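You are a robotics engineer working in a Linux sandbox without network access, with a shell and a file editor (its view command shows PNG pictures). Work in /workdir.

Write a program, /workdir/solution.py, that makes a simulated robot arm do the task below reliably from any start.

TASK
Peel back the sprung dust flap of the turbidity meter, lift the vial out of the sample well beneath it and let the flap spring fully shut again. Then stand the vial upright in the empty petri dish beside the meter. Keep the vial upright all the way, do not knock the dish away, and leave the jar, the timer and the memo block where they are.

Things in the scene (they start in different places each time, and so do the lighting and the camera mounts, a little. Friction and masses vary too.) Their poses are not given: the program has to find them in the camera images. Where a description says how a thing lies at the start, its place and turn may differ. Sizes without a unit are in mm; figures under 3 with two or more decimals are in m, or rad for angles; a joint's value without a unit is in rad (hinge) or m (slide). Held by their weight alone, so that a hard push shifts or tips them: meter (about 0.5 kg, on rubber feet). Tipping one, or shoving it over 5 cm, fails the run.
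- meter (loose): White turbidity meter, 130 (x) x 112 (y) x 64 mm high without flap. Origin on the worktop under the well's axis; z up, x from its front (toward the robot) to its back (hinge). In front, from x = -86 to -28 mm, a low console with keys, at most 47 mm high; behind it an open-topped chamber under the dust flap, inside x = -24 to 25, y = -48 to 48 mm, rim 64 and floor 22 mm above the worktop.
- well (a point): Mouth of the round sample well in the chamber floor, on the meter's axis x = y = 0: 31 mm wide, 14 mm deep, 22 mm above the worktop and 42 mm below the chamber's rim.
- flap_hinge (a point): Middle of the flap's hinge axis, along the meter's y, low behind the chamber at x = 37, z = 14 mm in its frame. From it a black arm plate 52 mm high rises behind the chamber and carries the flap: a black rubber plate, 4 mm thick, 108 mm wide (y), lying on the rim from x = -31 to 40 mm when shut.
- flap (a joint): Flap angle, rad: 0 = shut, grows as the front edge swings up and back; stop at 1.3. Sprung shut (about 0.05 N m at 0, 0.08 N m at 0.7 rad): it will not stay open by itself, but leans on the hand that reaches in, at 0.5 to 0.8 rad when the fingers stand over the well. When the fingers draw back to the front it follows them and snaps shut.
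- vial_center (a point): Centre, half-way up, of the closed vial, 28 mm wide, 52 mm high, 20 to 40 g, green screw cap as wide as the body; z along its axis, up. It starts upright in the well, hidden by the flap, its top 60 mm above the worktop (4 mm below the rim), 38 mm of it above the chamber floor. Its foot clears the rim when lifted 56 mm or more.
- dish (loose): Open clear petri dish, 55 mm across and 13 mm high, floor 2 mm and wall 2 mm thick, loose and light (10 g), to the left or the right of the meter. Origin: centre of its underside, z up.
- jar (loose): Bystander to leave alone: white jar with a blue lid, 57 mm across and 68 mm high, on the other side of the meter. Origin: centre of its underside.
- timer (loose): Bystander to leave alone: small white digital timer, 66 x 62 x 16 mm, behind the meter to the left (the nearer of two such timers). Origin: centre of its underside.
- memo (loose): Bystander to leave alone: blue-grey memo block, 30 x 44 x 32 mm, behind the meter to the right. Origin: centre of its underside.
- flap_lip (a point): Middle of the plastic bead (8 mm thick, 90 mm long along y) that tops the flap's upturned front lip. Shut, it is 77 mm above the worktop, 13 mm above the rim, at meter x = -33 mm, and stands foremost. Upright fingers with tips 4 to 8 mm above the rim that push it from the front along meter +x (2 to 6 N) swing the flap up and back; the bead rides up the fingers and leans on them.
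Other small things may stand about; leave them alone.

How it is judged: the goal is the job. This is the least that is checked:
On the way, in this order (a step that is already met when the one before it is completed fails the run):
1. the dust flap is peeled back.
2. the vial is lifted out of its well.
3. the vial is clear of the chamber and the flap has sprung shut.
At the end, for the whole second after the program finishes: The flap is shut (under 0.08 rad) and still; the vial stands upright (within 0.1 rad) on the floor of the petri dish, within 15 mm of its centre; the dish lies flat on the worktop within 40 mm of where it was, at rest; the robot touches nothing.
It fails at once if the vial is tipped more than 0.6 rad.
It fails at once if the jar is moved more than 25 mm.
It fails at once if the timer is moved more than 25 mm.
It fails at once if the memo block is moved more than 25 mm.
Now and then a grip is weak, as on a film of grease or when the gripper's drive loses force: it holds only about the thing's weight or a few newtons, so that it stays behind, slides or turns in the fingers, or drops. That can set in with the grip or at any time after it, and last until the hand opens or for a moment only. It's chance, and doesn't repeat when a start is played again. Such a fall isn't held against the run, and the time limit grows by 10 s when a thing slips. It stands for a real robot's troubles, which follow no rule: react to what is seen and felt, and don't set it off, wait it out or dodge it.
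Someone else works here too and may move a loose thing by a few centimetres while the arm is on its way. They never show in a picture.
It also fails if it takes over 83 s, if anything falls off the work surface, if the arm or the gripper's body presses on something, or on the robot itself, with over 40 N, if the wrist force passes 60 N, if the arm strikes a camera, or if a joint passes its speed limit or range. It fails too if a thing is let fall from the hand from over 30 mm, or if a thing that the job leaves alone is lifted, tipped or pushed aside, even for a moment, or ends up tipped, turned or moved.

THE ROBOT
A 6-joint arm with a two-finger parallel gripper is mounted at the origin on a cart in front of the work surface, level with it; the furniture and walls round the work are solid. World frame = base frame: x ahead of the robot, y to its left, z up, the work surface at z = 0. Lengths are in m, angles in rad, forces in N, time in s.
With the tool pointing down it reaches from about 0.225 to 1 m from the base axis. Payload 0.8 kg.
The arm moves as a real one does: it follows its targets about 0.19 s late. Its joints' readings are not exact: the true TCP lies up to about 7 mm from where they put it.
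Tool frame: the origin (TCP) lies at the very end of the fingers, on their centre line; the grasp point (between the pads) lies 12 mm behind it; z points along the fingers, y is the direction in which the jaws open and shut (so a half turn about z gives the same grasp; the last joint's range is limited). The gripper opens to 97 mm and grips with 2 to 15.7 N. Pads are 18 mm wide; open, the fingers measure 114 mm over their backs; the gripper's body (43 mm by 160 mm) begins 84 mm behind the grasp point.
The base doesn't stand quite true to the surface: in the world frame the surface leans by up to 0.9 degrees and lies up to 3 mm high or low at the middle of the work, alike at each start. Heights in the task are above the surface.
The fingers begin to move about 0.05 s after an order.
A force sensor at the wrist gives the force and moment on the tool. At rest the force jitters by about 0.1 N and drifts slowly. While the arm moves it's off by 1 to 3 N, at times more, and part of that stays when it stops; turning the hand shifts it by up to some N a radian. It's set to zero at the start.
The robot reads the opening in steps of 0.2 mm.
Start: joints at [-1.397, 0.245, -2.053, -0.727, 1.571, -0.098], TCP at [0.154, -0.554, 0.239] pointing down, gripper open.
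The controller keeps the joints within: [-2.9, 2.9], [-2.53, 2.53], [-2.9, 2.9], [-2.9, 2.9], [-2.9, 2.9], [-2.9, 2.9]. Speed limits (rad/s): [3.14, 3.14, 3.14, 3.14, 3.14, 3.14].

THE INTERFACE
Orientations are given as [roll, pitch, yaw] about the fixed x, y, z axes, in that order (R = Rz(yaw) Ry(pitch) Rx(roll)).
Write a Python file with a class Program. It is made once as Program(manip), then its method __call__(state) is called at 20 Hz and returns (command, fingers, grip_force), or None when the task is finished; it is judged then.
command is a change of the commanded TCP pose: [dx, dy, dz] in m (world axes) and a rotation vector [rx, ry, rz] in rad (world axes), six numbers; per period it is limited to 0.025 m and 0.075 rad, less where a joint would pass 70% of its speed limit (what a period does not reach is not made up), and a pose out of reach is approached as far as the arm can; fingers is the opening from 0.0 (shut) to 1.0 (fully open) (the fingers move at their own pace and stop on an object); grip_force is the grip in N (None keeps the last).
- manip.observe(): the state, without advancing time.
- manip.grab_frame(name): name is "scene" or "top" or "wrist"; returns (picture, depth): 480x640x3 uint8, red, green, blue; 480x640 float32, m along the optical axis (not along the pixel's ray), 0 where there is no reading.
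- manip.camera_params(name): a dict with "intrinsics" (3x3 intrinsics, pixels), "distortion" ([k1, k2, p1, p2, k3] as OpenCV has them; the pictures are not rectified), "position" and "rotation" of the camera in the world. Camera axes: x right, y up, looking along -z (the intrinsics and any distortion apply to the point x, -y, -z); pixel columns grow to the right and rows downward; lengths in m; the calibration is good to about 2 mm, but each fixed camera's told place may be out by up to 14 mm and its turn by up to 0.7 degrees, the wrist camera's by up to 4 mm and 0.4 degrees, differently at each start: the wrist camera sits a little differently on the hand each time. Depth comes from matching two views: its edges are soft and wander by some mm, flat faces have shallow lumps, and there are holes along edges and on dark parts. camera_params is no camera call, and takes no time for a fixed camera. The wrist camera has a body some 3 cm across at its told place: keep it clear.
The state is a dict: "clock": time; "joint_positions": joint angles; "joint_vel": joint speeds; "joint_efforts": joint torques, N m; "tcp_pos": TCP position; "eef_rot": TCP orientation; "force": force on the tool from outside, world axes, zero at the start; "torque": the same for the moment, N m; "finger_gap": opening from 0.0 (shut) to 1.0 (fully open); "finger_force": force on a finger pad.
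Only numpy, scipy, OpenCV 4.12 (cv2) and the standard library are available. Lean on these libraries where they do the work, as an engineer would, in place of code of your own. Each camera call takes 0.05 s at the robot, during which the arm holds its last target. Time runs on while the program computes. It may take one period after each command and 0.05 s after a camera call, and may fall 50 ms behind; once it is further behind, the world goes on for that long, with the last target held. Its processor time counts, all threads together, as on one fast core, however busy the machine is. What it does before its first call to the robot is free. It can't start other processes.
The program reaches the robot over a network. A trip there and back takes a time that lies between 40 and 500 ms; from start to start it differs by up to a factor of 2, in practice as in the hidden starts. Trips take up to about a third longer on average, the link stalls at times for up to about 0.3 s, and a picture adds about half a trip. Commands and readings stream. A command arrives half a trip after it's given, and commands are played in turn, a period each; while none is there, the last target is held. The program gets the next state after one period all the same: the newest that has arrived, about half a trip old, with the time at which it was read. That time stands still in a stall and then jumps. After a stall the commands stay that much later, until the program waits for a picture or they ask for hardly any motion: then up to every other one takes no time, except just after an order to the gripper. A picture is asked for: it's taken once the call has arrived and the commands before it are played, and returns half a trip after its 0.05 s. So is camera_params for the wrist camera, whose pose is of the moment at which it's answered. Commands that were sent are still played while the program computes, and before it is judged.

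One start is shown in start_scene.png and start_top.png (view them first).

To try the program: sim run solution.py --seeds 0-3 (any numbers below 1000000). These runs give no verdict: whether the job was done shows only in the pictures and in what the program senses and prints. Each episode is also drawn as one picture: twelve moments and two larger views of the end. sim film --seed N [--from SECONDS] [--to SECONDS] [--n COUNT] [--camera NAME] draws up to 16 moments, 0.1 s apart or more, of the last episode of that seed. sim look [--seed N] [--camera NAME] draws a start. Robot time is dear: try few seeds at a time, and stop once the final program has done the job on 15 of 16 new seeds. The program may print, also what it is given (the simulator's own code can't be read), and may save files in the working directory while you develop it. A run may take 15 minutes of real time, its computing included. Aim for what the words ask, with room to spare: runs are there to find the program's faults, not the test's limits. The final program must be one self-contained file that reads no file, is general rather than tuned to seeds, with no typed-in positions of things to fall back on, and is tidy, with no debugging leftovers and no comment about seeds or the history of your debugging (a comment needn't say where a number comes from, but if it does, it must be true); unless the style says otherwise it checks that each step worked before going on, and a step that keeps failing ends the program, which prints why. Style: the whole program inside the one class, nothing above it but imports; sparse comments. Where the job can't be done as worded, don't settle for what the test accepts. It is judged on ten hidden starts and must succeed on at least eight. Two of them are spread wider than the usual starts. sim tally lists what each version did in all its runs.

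View /workdir/start_scene.png

View /workdir/start_top.png

```bash
cd /workdir; ls -la; sim --help; sim run --help; sim film --help; sim look --help; nproc; python3 -c "import matplotlib; print('mpl')"
```

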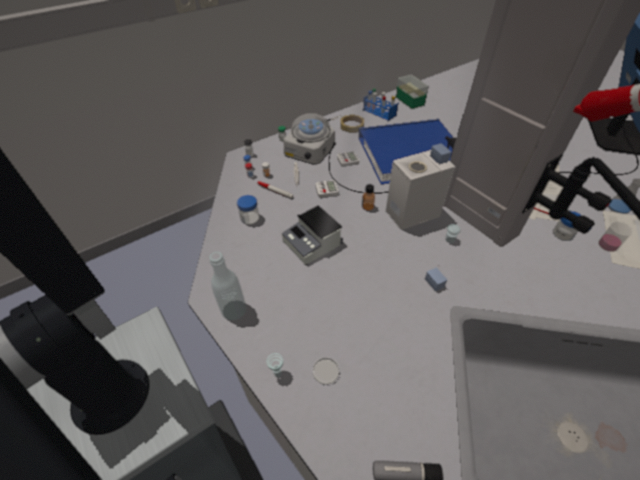

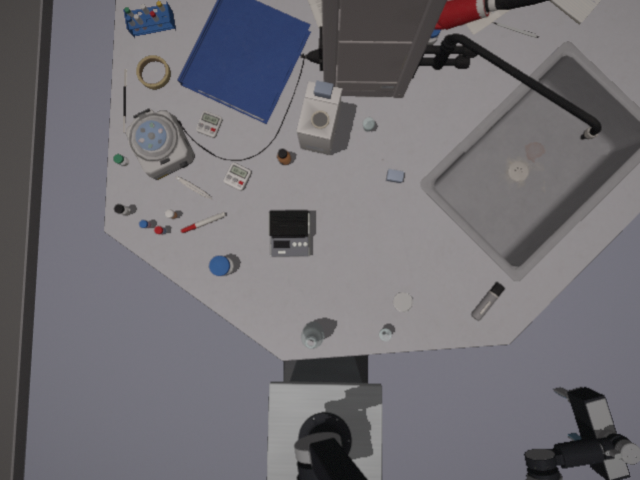

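```text
total 680
drwxr-xr-x  3 agent agent   4096 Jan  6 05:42 .
drwxr-xr-x 23 root  root    4096 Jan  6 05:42 ..
drwxr-xr-x  2 agent agent   4096 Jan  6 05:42 pics
-rw-r--r--  1 agent agent 380465 Jan  1  1970 start_scene.png
-rw-r--r--  1 agent agent 299044 Jan  1  1970 start_top.png
usage: sim [-h] {run,look,film,tally} ...

positional arguments:
  {run,look,film,tally}

options:
  -h, --help            show this help message and exit
usage: sim run [-h] [--seeds SEEDS] [--film] program

positional arguments:
  program

options:
  -h, --help     show this help message and exit
  --seeds SEEDS
  --film
usage: sim film [-h] [--seed SEED] [--from START] [--to STOP] [--n N]
                [--camera CAMERA]

options:
  -h, --help       show this help message and exit
  --seed SEED
  --from START
  --to STOP
  --n N
  --camera CAMERA
usage: sim look [-h] [--seed SEED] [--camera CAMERA]

options:
  -h, --help       show this help message and exit
  --seed SEED
  --camera CAMERA
4
Traceback (most recent call last):
  File "<string>", line 1, in <module>
    import matplotlib; print('mpl')
    ^^^^^^^^^^^^^^^^^
ModuleNotFoundError: No module named 'matplotlib'
```

```bash
cd /workdir; for s in 1 2 3 4 5 6; do sim look --seed $s --camera top; done; sim look --seed 1 --camera wrist; ls pics; python3 -c "import cv2,scipy,numpy,sys;print(cv2.__version__,scipy.__version__,numpy.__version__,sys.version)"
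```

```text
picture: /workdir/pics/look_1.png
picture: /workdir/pics/look_2.png
picture: /workdir/pics/look_3.png
picture: /workdir/pics/look_4.png
picture: /workdir/pics/look_5.png
picture: /workdir/pics/look_6.png
picture: /workdir/pics/look_7.png
look_1.png
look_2.png
look_3.png
look_4.png
look_5.png
look_6.png
look_7.png
4.12.0 1.16.1 2.3.5 3.13.15 (main, Aug  5 2026, 12:25:43) [GCC 15.3.0]
```

```bash
cd /workdir; python3 -c "
import cv2,numpy as np
im=[cv2.imread(f'pics/look_{i}.png') for i in range(1,7)]
print(im[0].shape)
cv2.imwrite('m.png',np.vstack([np.hstack(im[:3]),np.hstack(im[3:])]))"
```

View /workdir/m.png

View /workdir/pics/look_7.png

```text
(480, 640, 3)
```

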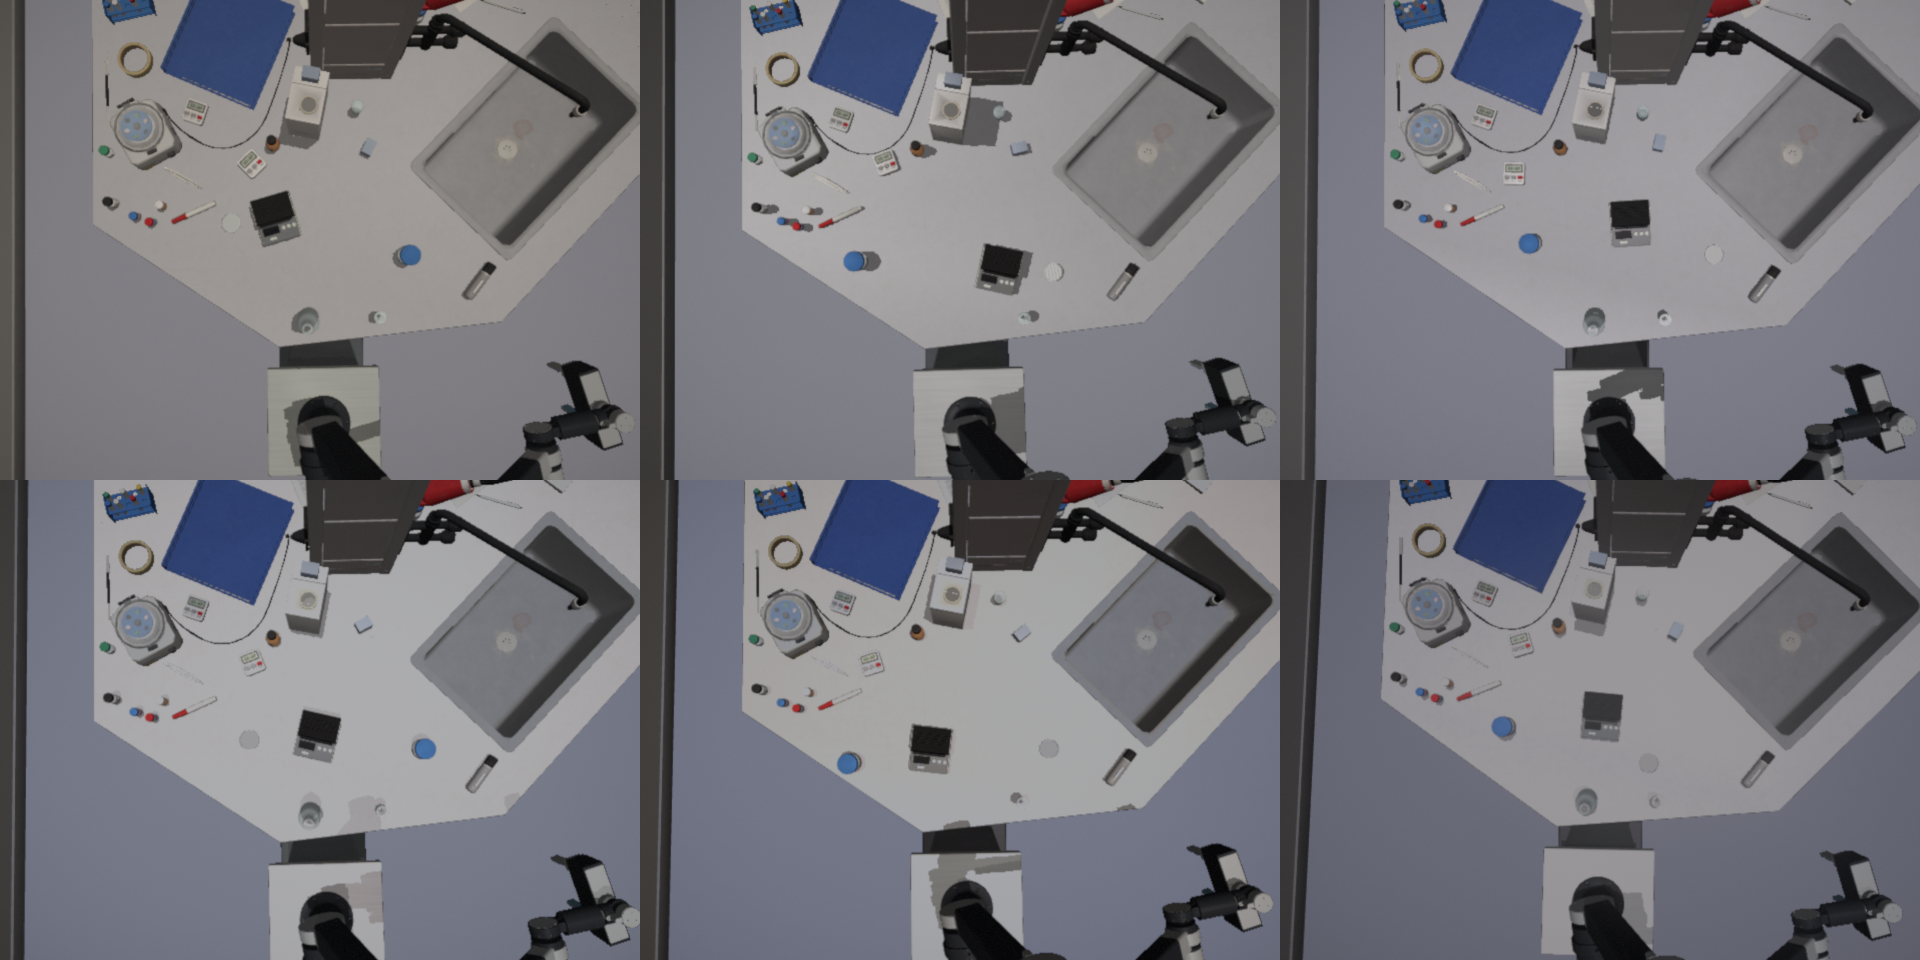

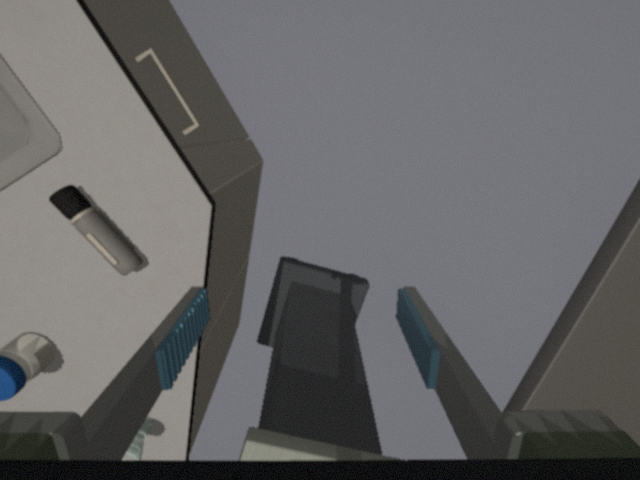

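```bash
cd /workdir; mkdir -p d; cat > p0.py <<'E'
import numpy as np, pickle, time, os
class Program:
    def __init__(s,m): s.m=m
    def __call__(s,st):
        print(st)
        out={'st':st}
        for n in ('top','scene','wrist'):
            t=s.m.observe()['clock']
            out[n]=(s.m.grab_frame(n),s.m.camera_params(n)); print(n,out[n][1],t,s.m.observe()['clock'])
        pickle.dump(out,open('d/s%d.pkl'%len(os.listdir('d')),'wb'))
        return None
E
sim run p0.py --seeds 1; ls d
```

```text
seed 1: ran (2.46 s)
  peaks (forces smoothed over 0.04 s; joint_speed as a share of its limit): {'wrist_N': 0.02, 'joint_speed': 0.0}
  printed:
    {'clock': 0.0, 'joint_positions': array([-1.3973941 ,  0.24580445, -2.05319398, -0.72616617,  1.57080816,
           -0.09839186]), 'joint_vel': array([ 8.85705557e-05,  2.46893001e-04, -1.39778476e-03,  2.67313985e-04,
            3.86682676e-04,  6.05090737e-04]), 'joint_efforts': array([-3.27548667e-02, -1.36704515e+01,  9.98994474e+00, -1.50336205e+00,
            1.18801702e-02,  1.50718421e-02]), 'tcp_pos': array([ 0.15427391, -0.55338392,  0.23774033]), 'eef_rot': array([-3.14138088e+00,  2.02492921e-03, -1.29900204e+00]), 'force': array([0., 0., 0.]), 'torque': array([0.00749983, 0.0049996 , 0.00282602]), 'finger_force': 0.0, 'finger_gap': 1.000807787903894}
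    top {'intrinsics': array([[483.11478713,   0.        , 320.84856777],
           [  0.        , 483.11478713, 229.87866243],
           [  0.        ,   0.        ,   1.        ]]), 'distortion': array([0.0029469, 0.       , 0.       , 0.       , 0.       ]), 'position': array([0.48779037, 0.02014624, 1.37734462]), 'rotation': array([ 0.03255473, -0.00303685, -1.58983099])} 0.0 0.225
    scene {'intrinsics': array([[376.54090432,   0.        , 323.88304244],
           [  0.        , 376.54090432, 241.61397545],
           [  0.        ,   0.        ,   1.        ]]), 'distortion': array([-0.00917121,  0.        ,  0.        ,  0.        ,  0.        ]), 'position': array([ 0.22272274, -0.49954745,  0.75287318]), 'rotation': array([ 0.7428113 , -0.00218846, -0.60488003])} 0.225 0.55
    wrist {'intrinsics': array([[330.36625437,   0.        , 315.10592459],
           [  0.        , 330.36625437, 234.92381077],
           [  0.        ,   0.        ,   1.        ]]), 'distortion': array([-0.00802928,  0.        ,  0.        ,  0.        ,  0.        ]), 'position': array([ 0.172283  , -0.63354177,  0.39050812]), 'rotation': array([-3.06224878e-01,  1.97167598e-04, -2.87002421e+00])} 0.55 1.0667
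1 run
s0.pkl
```

```bash
cd /workdir; cat > u.py <<'E'
import numpy as np, cv2, pickle
from scipy.spatial.transform import Rotation as Ro
def cloud(fr,cp):
    img,d=fr; K=cp['intrinsics']; R=Ro.from_euler('xyz',cp['rotation']).as_matrix()
    u,v=np.meshgrid(np.arange(640.),np.arange(480.))
    n=cv2.undistortPoints(np.stack([u,v],-1).reshape(-1,1,2),K,cp['distortion']).reshape(480,640,2)
    ray=np.stack([n[...,0],-n[...,1],-np.ones_like(u)],-1)@R.T
    return cp['position']+ray*d[...,None]
def hv(fr,cp,lo=-0.01,hi=0.09):
    P=cloud(fr,cp); z=np.clip((P[...,2]-lo)/(hi-lo),0,1)
    c=cv2.applyColorMap((z*255).astype(np.uint8),cv2.COLORMAP_TURBO); c[fr[1]==0]=0
    return np.hstack([fr[0][...,::-1],c])
E
python3 -c "
from u import *
o=pickle.load(open('d/s0.pkl','rb'))
cv2.imwrite('m.png',np.vstack([hv(*o[n]) for n in ('top','scene')]+[hv(*o['wrist'],0.2,0.35)]))
P=cloud(*o['top'])
for uv in [(272,208),(231,222),(307,325),(410,255),(378,317),(330,270),(308,100),(350,70)]: print(uv,P[uv[1],uv[0]])
"
```

View /workdir/m.png

```text
(272, 208) [0.59275637 0.14740051 0.06195542]
(231, 222) [ 0.56032345  0.27240776 -0.00830905]
(307, 325) [0.48779037 0.02014624 1.37734462]
(410, 255) [ 0.45743634 -0.22702849  0.05582968]
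(378, 317) [ 0.28426208 -0.14070116  0.01324797]
(330, 270) [ 0.41761691 -0.00885654 -0.0052573 ]
(308, 100) [ 9.07196564e-01  4.49617492e-02 -5.58544215e-04]
(350, 70) [ 0.96777066 -0.07298404  0.06639112]
```

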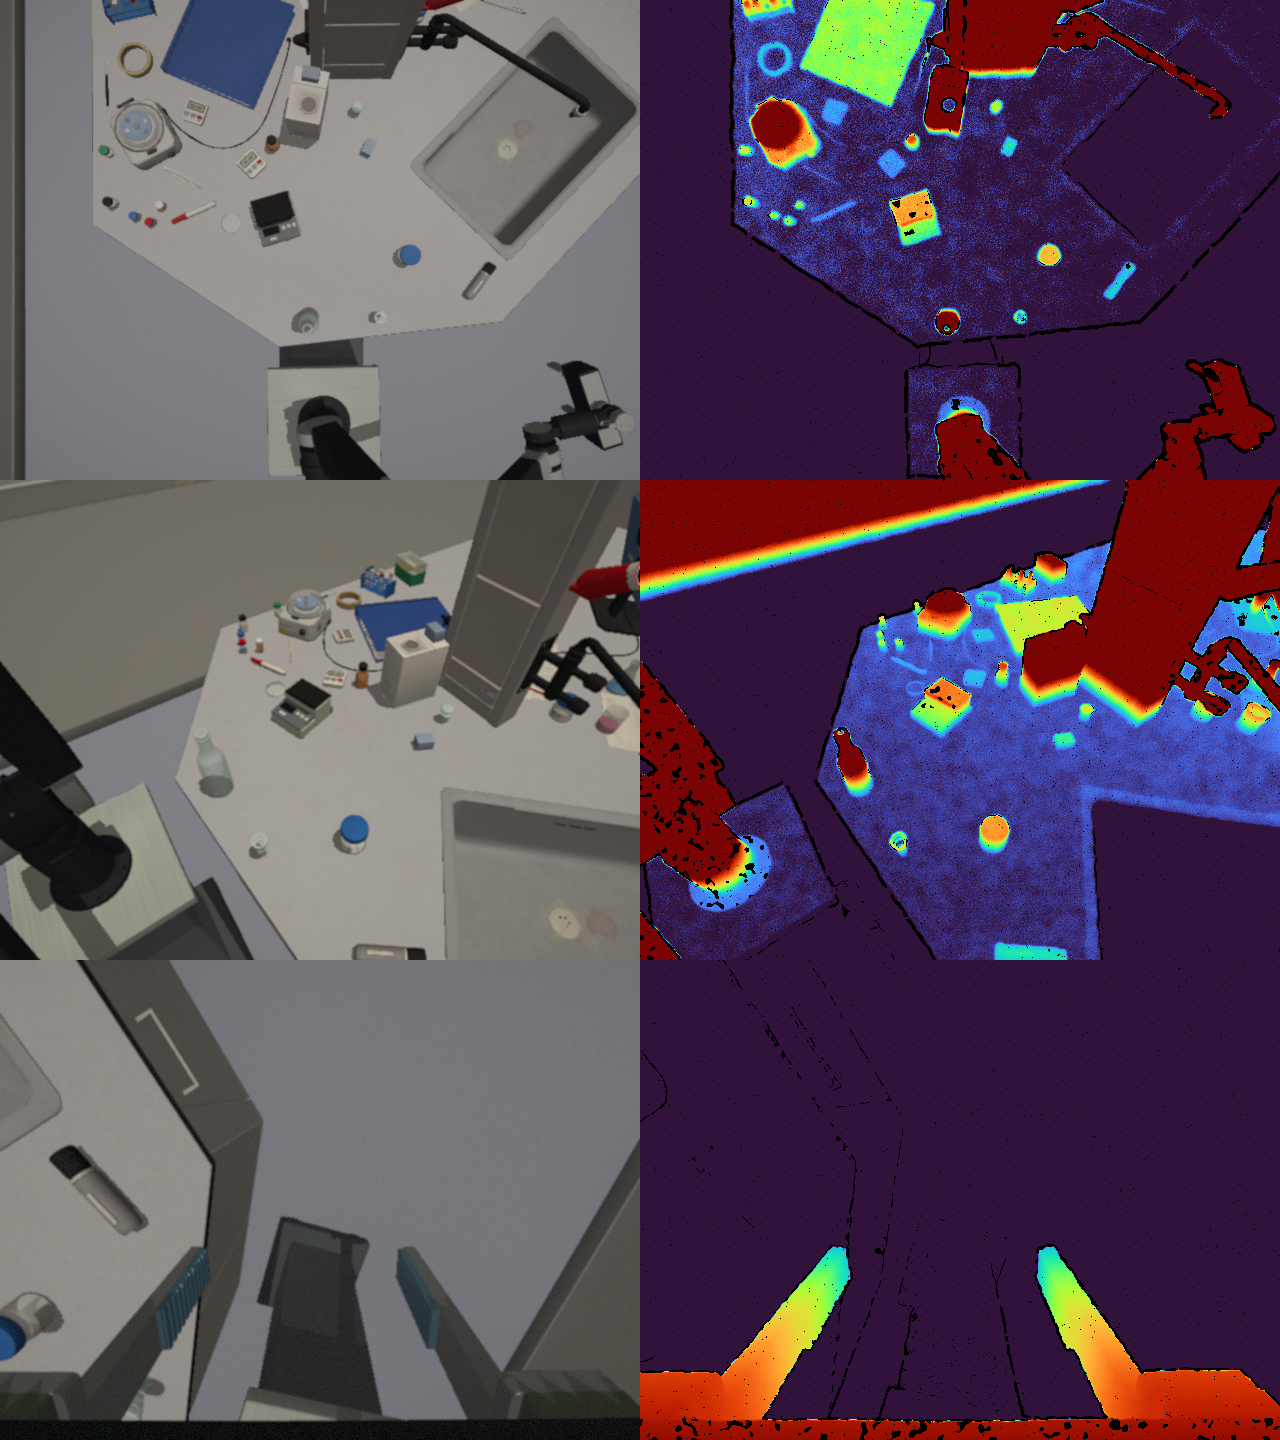

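```bash
cd /workdir; cat > p1.py <<'E'
import numpy as np, pickle, time, os
from scipy.spatial.transform import Rotation as Ro
class Program:
    def __init__(s,m): s.m=m; s.g=s.run(); s.f=1.0; s.out=[]; s.log=[]
    def __call__(s,st):
        s.st=st
        s.log.append((dict(st),getattr(s,'p',None)))
        return next(s.g,None)
    def move(s,p,yaw,T):
        p=np.array(p);R=Ro.from_euler('xyz',[np.pi,0,yaw]); p0=s.p; rv=(R*s.R.inv()).as_rotvec(); n=int(T*20); a0=0
        for i in range(1,n+1):
            t=i/n;a=t*t*(3-2*t); s.p=p0+(p-p0)*a
            yield np.r_[(p-p0)*(a-a0),rv*(a-a0)],s.f,None
            a0=a
        s.R=R
        for i in range(16): yield np.zeros(6),s.f,None
    def snap(s):
        fr=s.m.grab_frame('wrist');cp=s.m.camera_params('wrist');st=s.m.observe()
        R=Ro.from_euler('xyz',st['eef_rot'])
        print(st['clock'],(st['tcp_pos']-s.p).round(4),(R*s.R.inv()).as_rotvec().round(4),R.inv().apply(cp['position']-st['tcp_pos']).round(4),(R.inv()*Ro.from_euler('xyz',cp['rotation'])).as_euler('xyz').round(4),st['force'].round(2),st['joint_positions'].round(2))
        s.out.append((fr,cp,st))
    def run(s):
        s.p=s.st['tcp_pos'].copy(); s.R=Ro.from_euler('xyz',s.st['eef_rot'])
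        s.snap()
        yaw=0.27; c=np.array([0.585,0.143,0]); ex=np.array([np.cos(yaw),np.sin(yaw),0])
        yield from s.move(c-0.06*ex+[0,0,.24],yaw,4); s.snap()
        yield from s.move(c-0.06*ex+[0,0,.15],yaw,1); s.snap()
        s.f=0.6
        yield from s.move(c-0.06*ex+[0,0,.10],yaw,1); s.snap()
        yield from s.move(c-0.06*ex+[0,0,.15],yaw,1)
        s.f=0.29
        yield from s.move([0.53,0.272,.15],yaw,1.5); s.snap()
        yield from s.move([0.53,0.272,.09],yaw,1); s.snap()
        pickle.dump((s.out,s.log),open('d/w1.pkl','wb'))
E
sim run p1.py --seeds 1; python3 -c "
from u import *
o,l=pickle.load(open('d/w1.pkl','rb'))
cv2.imwrite('m.png',np.vstack([hv(*x[:2]) for x in o[1:4]]))
cv2.imwrite('m2.png',np.vstack([hv(*x[:2],-0.015,0.02) for x in o[4:]]))
for st,p in l[70:125:2]: print(round(st['clock'],3),(st['tcp_pos']-p).round(4),st['force'].round(2),abs(st['joint_vel']).max().round(3))
"
```

View /workdir/m.png

View /workdir/m2.png

```text
seed 1: ran (18.76 s)
  peaks (forces smoothed over 0.04 s; joint_speed as a share of its limit): {'wrist_N': 0.55, 'joint_speed': 0.23}
  printed:
    0.4167 [-0.  0. -0.] [ 0. -0. -0.] [ 0.0817  0.0041 -0.1529] [2.8374 0.     1.571 ] [ 0.12  0.15 -0.07] [-1.4   0.25 -2.05 -0.73  1.57 -0.1 ]
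    5.75 [ 0.0001 -0.0005  0.0008] [ 0.0003 -0.002   0.    ] [ 0.0817  0.0041 -0.1529] [2.8374 0.     1.571 ] [0.58 3.45 0.25] [ 0.13  0.18 -2.13 -0.74  1.57 -0.14]
    8.0667 [ 0.0001 -0.0005  0.0008] [ 0.0003 -0.002   0.    ] [ 0.0817  0.0041 -0.1529] [2.8374 0.     1.571 ] [0.48 3.43 0.21] [ 0.13  0.35 -2.22 -1.    1.57 -0.14]
    10.4 [ 0.0001 -0.0004  0.0008] [ 0.0006 -0.002   0.    ] [ 0.0817  0.0041 -0.1529] [ 2.8374 -0.      1.571 ] [0.55 3.46 0.13] [ 0.13  0.47 -2.24 -1.14  1.57 -0.14]
    15.05 [ 0.0001 -0.0005  0.0008] [ 0.0003 -0.002  -0.    ] [ 0.0817  0.0041 -0.1529] [ 2.8374 -0.      1.571 ] [ 0.46  3.6  -0.  ] [ 0.38  0.43 -2.08 -0.94  1.57  0.11]
    17.375 [ 0.0001 -0.0005  0.0008] [ 0.0001 -0.0022  0.    ] [ 0.0817  0.0042 -0.1529] [2.8374 0.     1.5711] [0.36 3.47 0.08] [ 0.38  0.55 -2.11 -1.09  1.57  0.11]
seed 1 drawn, picture: /workdir/pics/film_2_1.png
1 run
3.9 [-0.037  -0.06    0.0018] [-0.32  3.21 -0.75] 0.382
4.008 [-0.0326 -0.0518  0.0019] [ 0.02  3.91 -1.27] 0.334
4.117 [-0.028  -0.0434  0.002 ] [1.28 2.84 0.81] 0.286
4.217 [-0.0226 -0.0358  0.002 ] [0.94 2.73 0.08] 0.244
4.317 [-0.0166 -0.0277  0.0016] [ 1.62  2.94 -0.39] 0.205
4.408 [-0.0115 -0.0198  0.0011] [0.29 3.73 1.23] 0.167
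4.517 [-0.0063 -0.0113  0.0008] [1.26 3.81 0.43] 0.123
4.617 [-0.003  -0.0057  0.0007] [0.88 3.5  0.33] 0.08
4.708 [-0.0012 -0.0027  0.0007] [ 1.1   2.81 -0.32] 0.043
4.8 [-0.0005 -0.0013  0.0007] [0.7  3.63 0.28] 0.016
4.917 [-0.0001 -0.0008  0.0008] [0.59 3.4  0.09] 0.005
5.025 [-0.     -0.0007  0.0008] [0.56 3.24 0.19] 0.003
5.117 [ 0.     -0.0006  0.0008] [0.67 3.32 0.27] 0.002
5.217 [ 0.0001 -0.0006  0.0008] [0.58 3.43 0.27] 0.002
5.842 [ 0.0001 -0.0005  0.0033] [0.66 3.28 0.31] 0.0
5.95 [ 0.0001 -0.0005  0.0101] [0.49 3.41 0.22] 0.0
6.05 [ 0.0001 -0.0005  0.0201] [0.65 3.29 0.51] 0.006
6.142 [ 0.0003 -0.0005  0.0315] [ 0.26  3.68 -0.05] 0.075
6.25 [ 0.0034 -0.0001  0.0426] [0.66 4.1  1.22] 0.204
6.333 [ 0.0037 -0.      0.0496] [ 0.29  3.33 -0.42] 0.26
6.433 [ 0.0023 -0.0002  0.0498] [1.13 4.17 0.45] 0.319
6.542 [ 0.0018 -0.0003  0.046 ] [0.43 4.2  0.06] 0.362
6.65 [ 0.0018 -0.0003  0.0386] [0.49 2.63 0.08] 0.367
6.725 [ 0.0017 -0.0003  0.0315] [0.16 2.29 0.57] 0.349
6.842 [ 0.0015 -0.0003  0.018 ] [ 0.49  4.22 -1.59] 0.288
6.942 [ 0.001  -0.0004  0.0089] [0.13 3.95 0.19] 0.199
7.042 [ 0.0004 -0.0005  0.0035] [ 0.87  3.61 -0.45] 0.098
7.15 [ 0.0003 -0.0005  0.0016] [0.31 3.71 0.1 ] 0.033
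```

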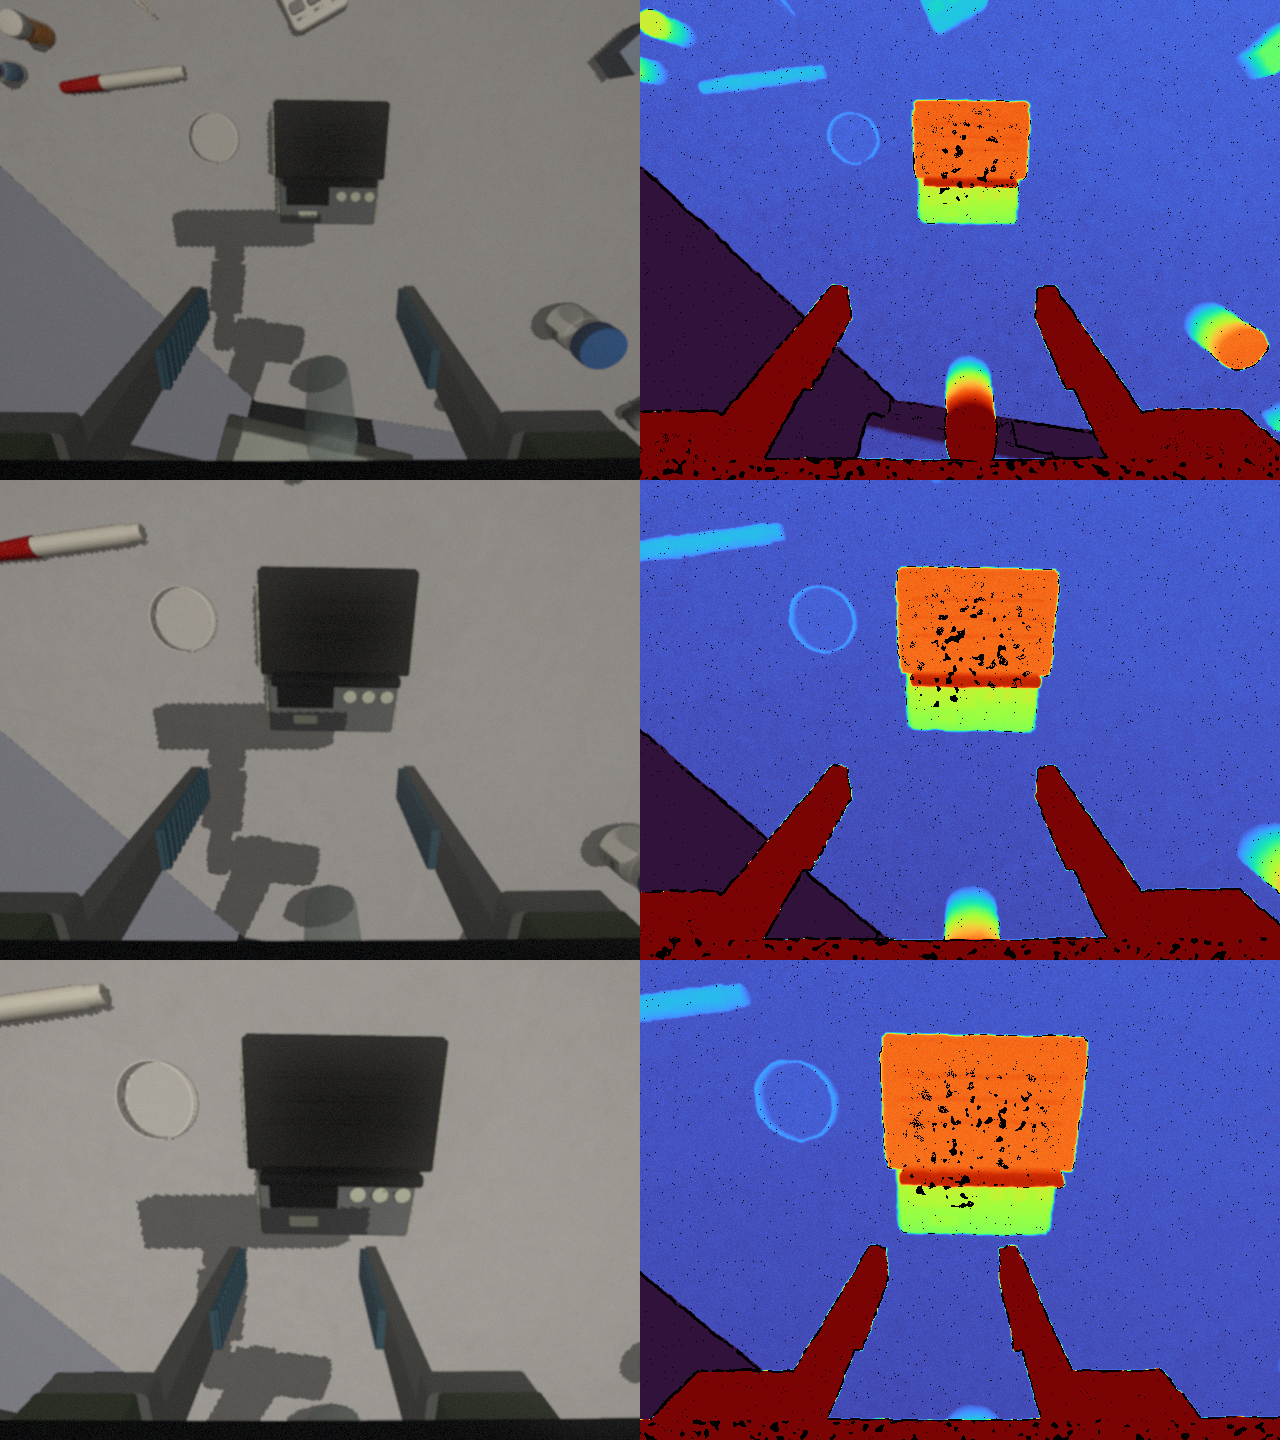

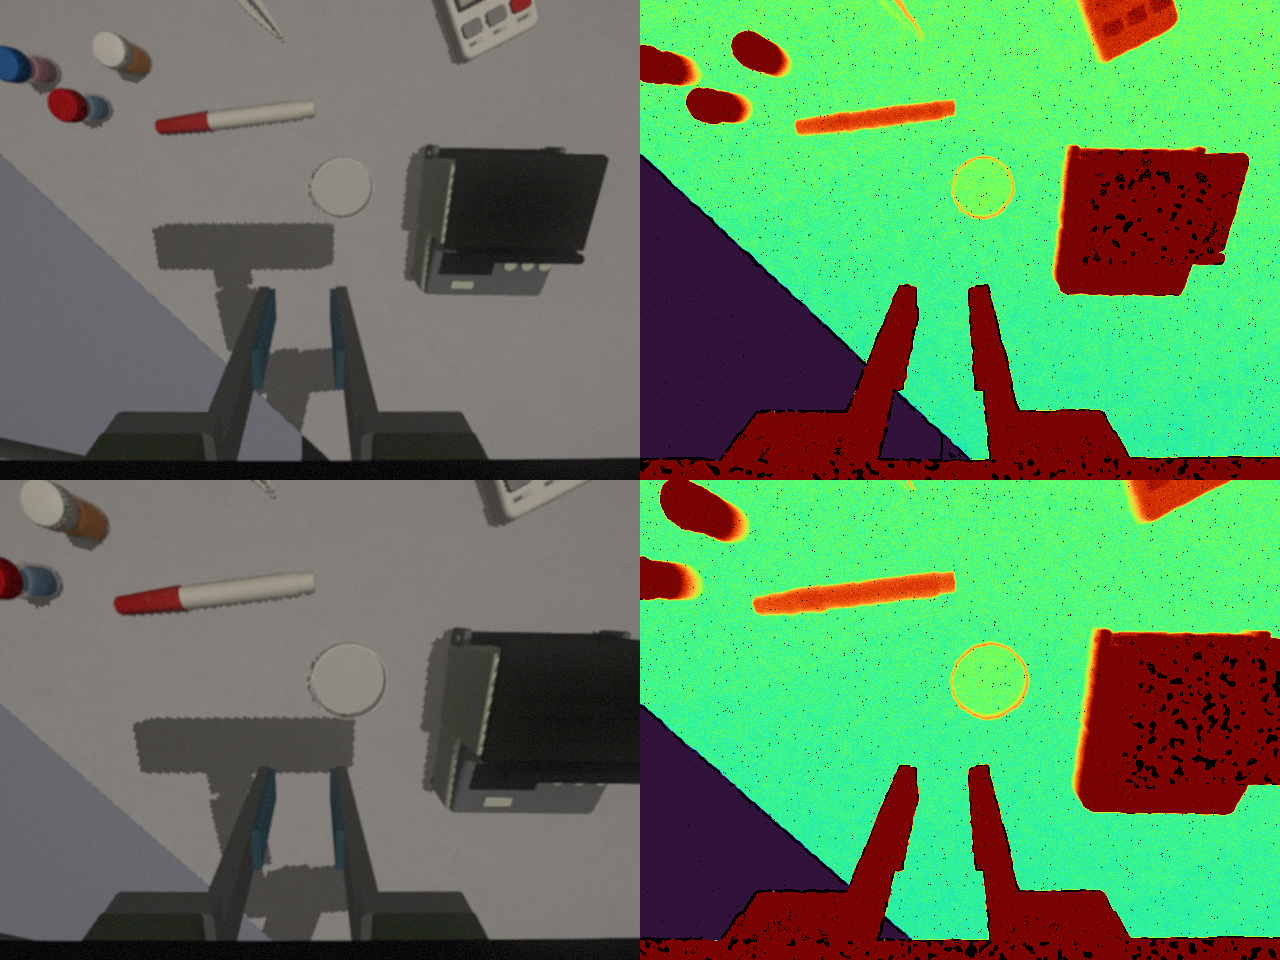

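```bash
cd /workdir; cat > a1.py <<'E'
from u import *
o,l=pickle.load(open('d/w1.pkl','rb'))
def plot(a,b,lo,hi,S=6,col=None):
    W,H=int((hi[0]-lo[0])*S),int((hi[1]-lo[1])*S); im=np.full((H,W,3),255,np.uint8)
    for x in range(int(lo[0]),int(hi[0]),10): cv2.line(im,(int((x-lo[0])*S),0),(int((x-lo[0])*S),H),(200,200,200) if x else (0,0,255)); cv2.putText(im,str(x),(int((x-lo[0])*S),12),0,.4,(255,0,0))
    for y in range(int(lo[1]),int(hi[1]),10): cv2.line(im,(0,int((hi[1]-y)*S)),(W,int((hi[1]-y)*S)),(200,200,200) if y else (0,0,255)); cv2.putText(im,str(y),(0,int((hi[1]-y)*S)),0,.4,(255,0,0))
    u=((a-lo[0])*S).astype(int);v=((hi[1]-b)*S).astype(int);k=(u>=0)&(u<W)&(v>=0)&(v<H); im[v[k],u[k]]=0
    return im
if __name__=='__main__':
  fr,cp,st=o[0]; P=cloud(fr,cp)[fr[1]>0]; Q=Ro.from_euler('xyz',st['eef_rot']).inv().apply(P-st['tcp_pos'])*1000
  Q=Q[(Q[:,2]<20)]
  a=np.hstack([plot(Q[:,1],-Q[:,2],(-80,-10),(80,100)),plot(Q[:,0],-Q[:,2],(-30,-10),(40,100))])
  fr,cp,st=o[3]; P=cloud(fr,cp)[fr[1]>0]; Q=Ro.from_euler('z',-.27).apply(P-[0.585,0.143,0])*1000
  Q=Q[abs(Q[:,1])<35]
  b=plot(Q[:,0],Q[:,2],(-130,-10),(100,100))
  cv2.imwrite('m.png',np.vstack([a,b]))
  for fr,cp,st in o[1:]:
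    P=cloud(fr,cp)[fr[1]>0]; T=P[abs(P[:,2])<.012]
    for i in range(3):
        A=np.c_[T[:,:2]-[.585,.143],np.ones(len(T))]; c=np.linalg.lstsq(A,T[:,2],rcond=None)[0]; r=T[:,2]-A@c; T=T[abs(r)<2.5*r.std()]
    h=P[:,2]-np.c_[P[:,:2]-[.585,.143],np.ones(len(P))]@c
    Q=Ro.from_euler('z',-.27).apply(P-[0.585,0.143,0])*1000
    k=(h>.06)&(h<.072)&(abs(Q[:,0])<60)&(abs(Q[:,1])<80)&(Q[:,0]>-28)
    print(c.round(4),r.std(),np.median(h[k]),cv2.minAreaRect(Q[k,:2].astype(np.float32)),np.percentile(Q[k,0],[.5,99.5]),np.percentile(Q[k,1],[.5,99.5]))
E
python3 a1.py
```

View /workdir/m.png

```text
[ 0.0057 -0.0002  0.0003] 0.0007961977914019786 0.06835814595740522 ((11.598478317260742, -20.202743530273438), (77.53395080566406, 111.31460571289062), 0.6308555603027344) [-20.50301888  48.72666757] [-73.13699452  34.33442463]
[ 0.0054 -0.0002 -0.0003] 0.0007064479249819356 0.06836007361489392 ((11.311203002929688, -19.650115966796875), (112.18708801269531, 78.63470458984375), 89.98609924316406) [-20.19100176  49.05588829] [-72.78762074  34.57197987]
[ 0.0055 -0.0001 -0.0005] 0.0006650142178545468 0.06836465131821977 ((11.556758880615234, -19.63565444946289), (113.00533294677734, 79.08317565917969), 89.9603500366211) [-20.43356438  49.50168062] [-72.61007564  34.67755973]
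[ 0.0053  0.0004 -0.0005] 0.0007157811574255163 0.06835336636796098 ((10.899715423583984, -19.278240203857422), (116.5432357788086, 76.03430938720703), 89.04995727539062) [-21.69571274  48.53095072] [-71.42913244  38.24778728]
[ 0.0052  0.0003 -0.0009] 0.0006784330119073291 0.06827618376046755 ((13.227737426757812, -6.8942718505859375), (77.5101547241211, 95.4542236328125), 3.8304708003997803) [-21.71314806  48.85989783] [-53.29627661  38.18405576]
```

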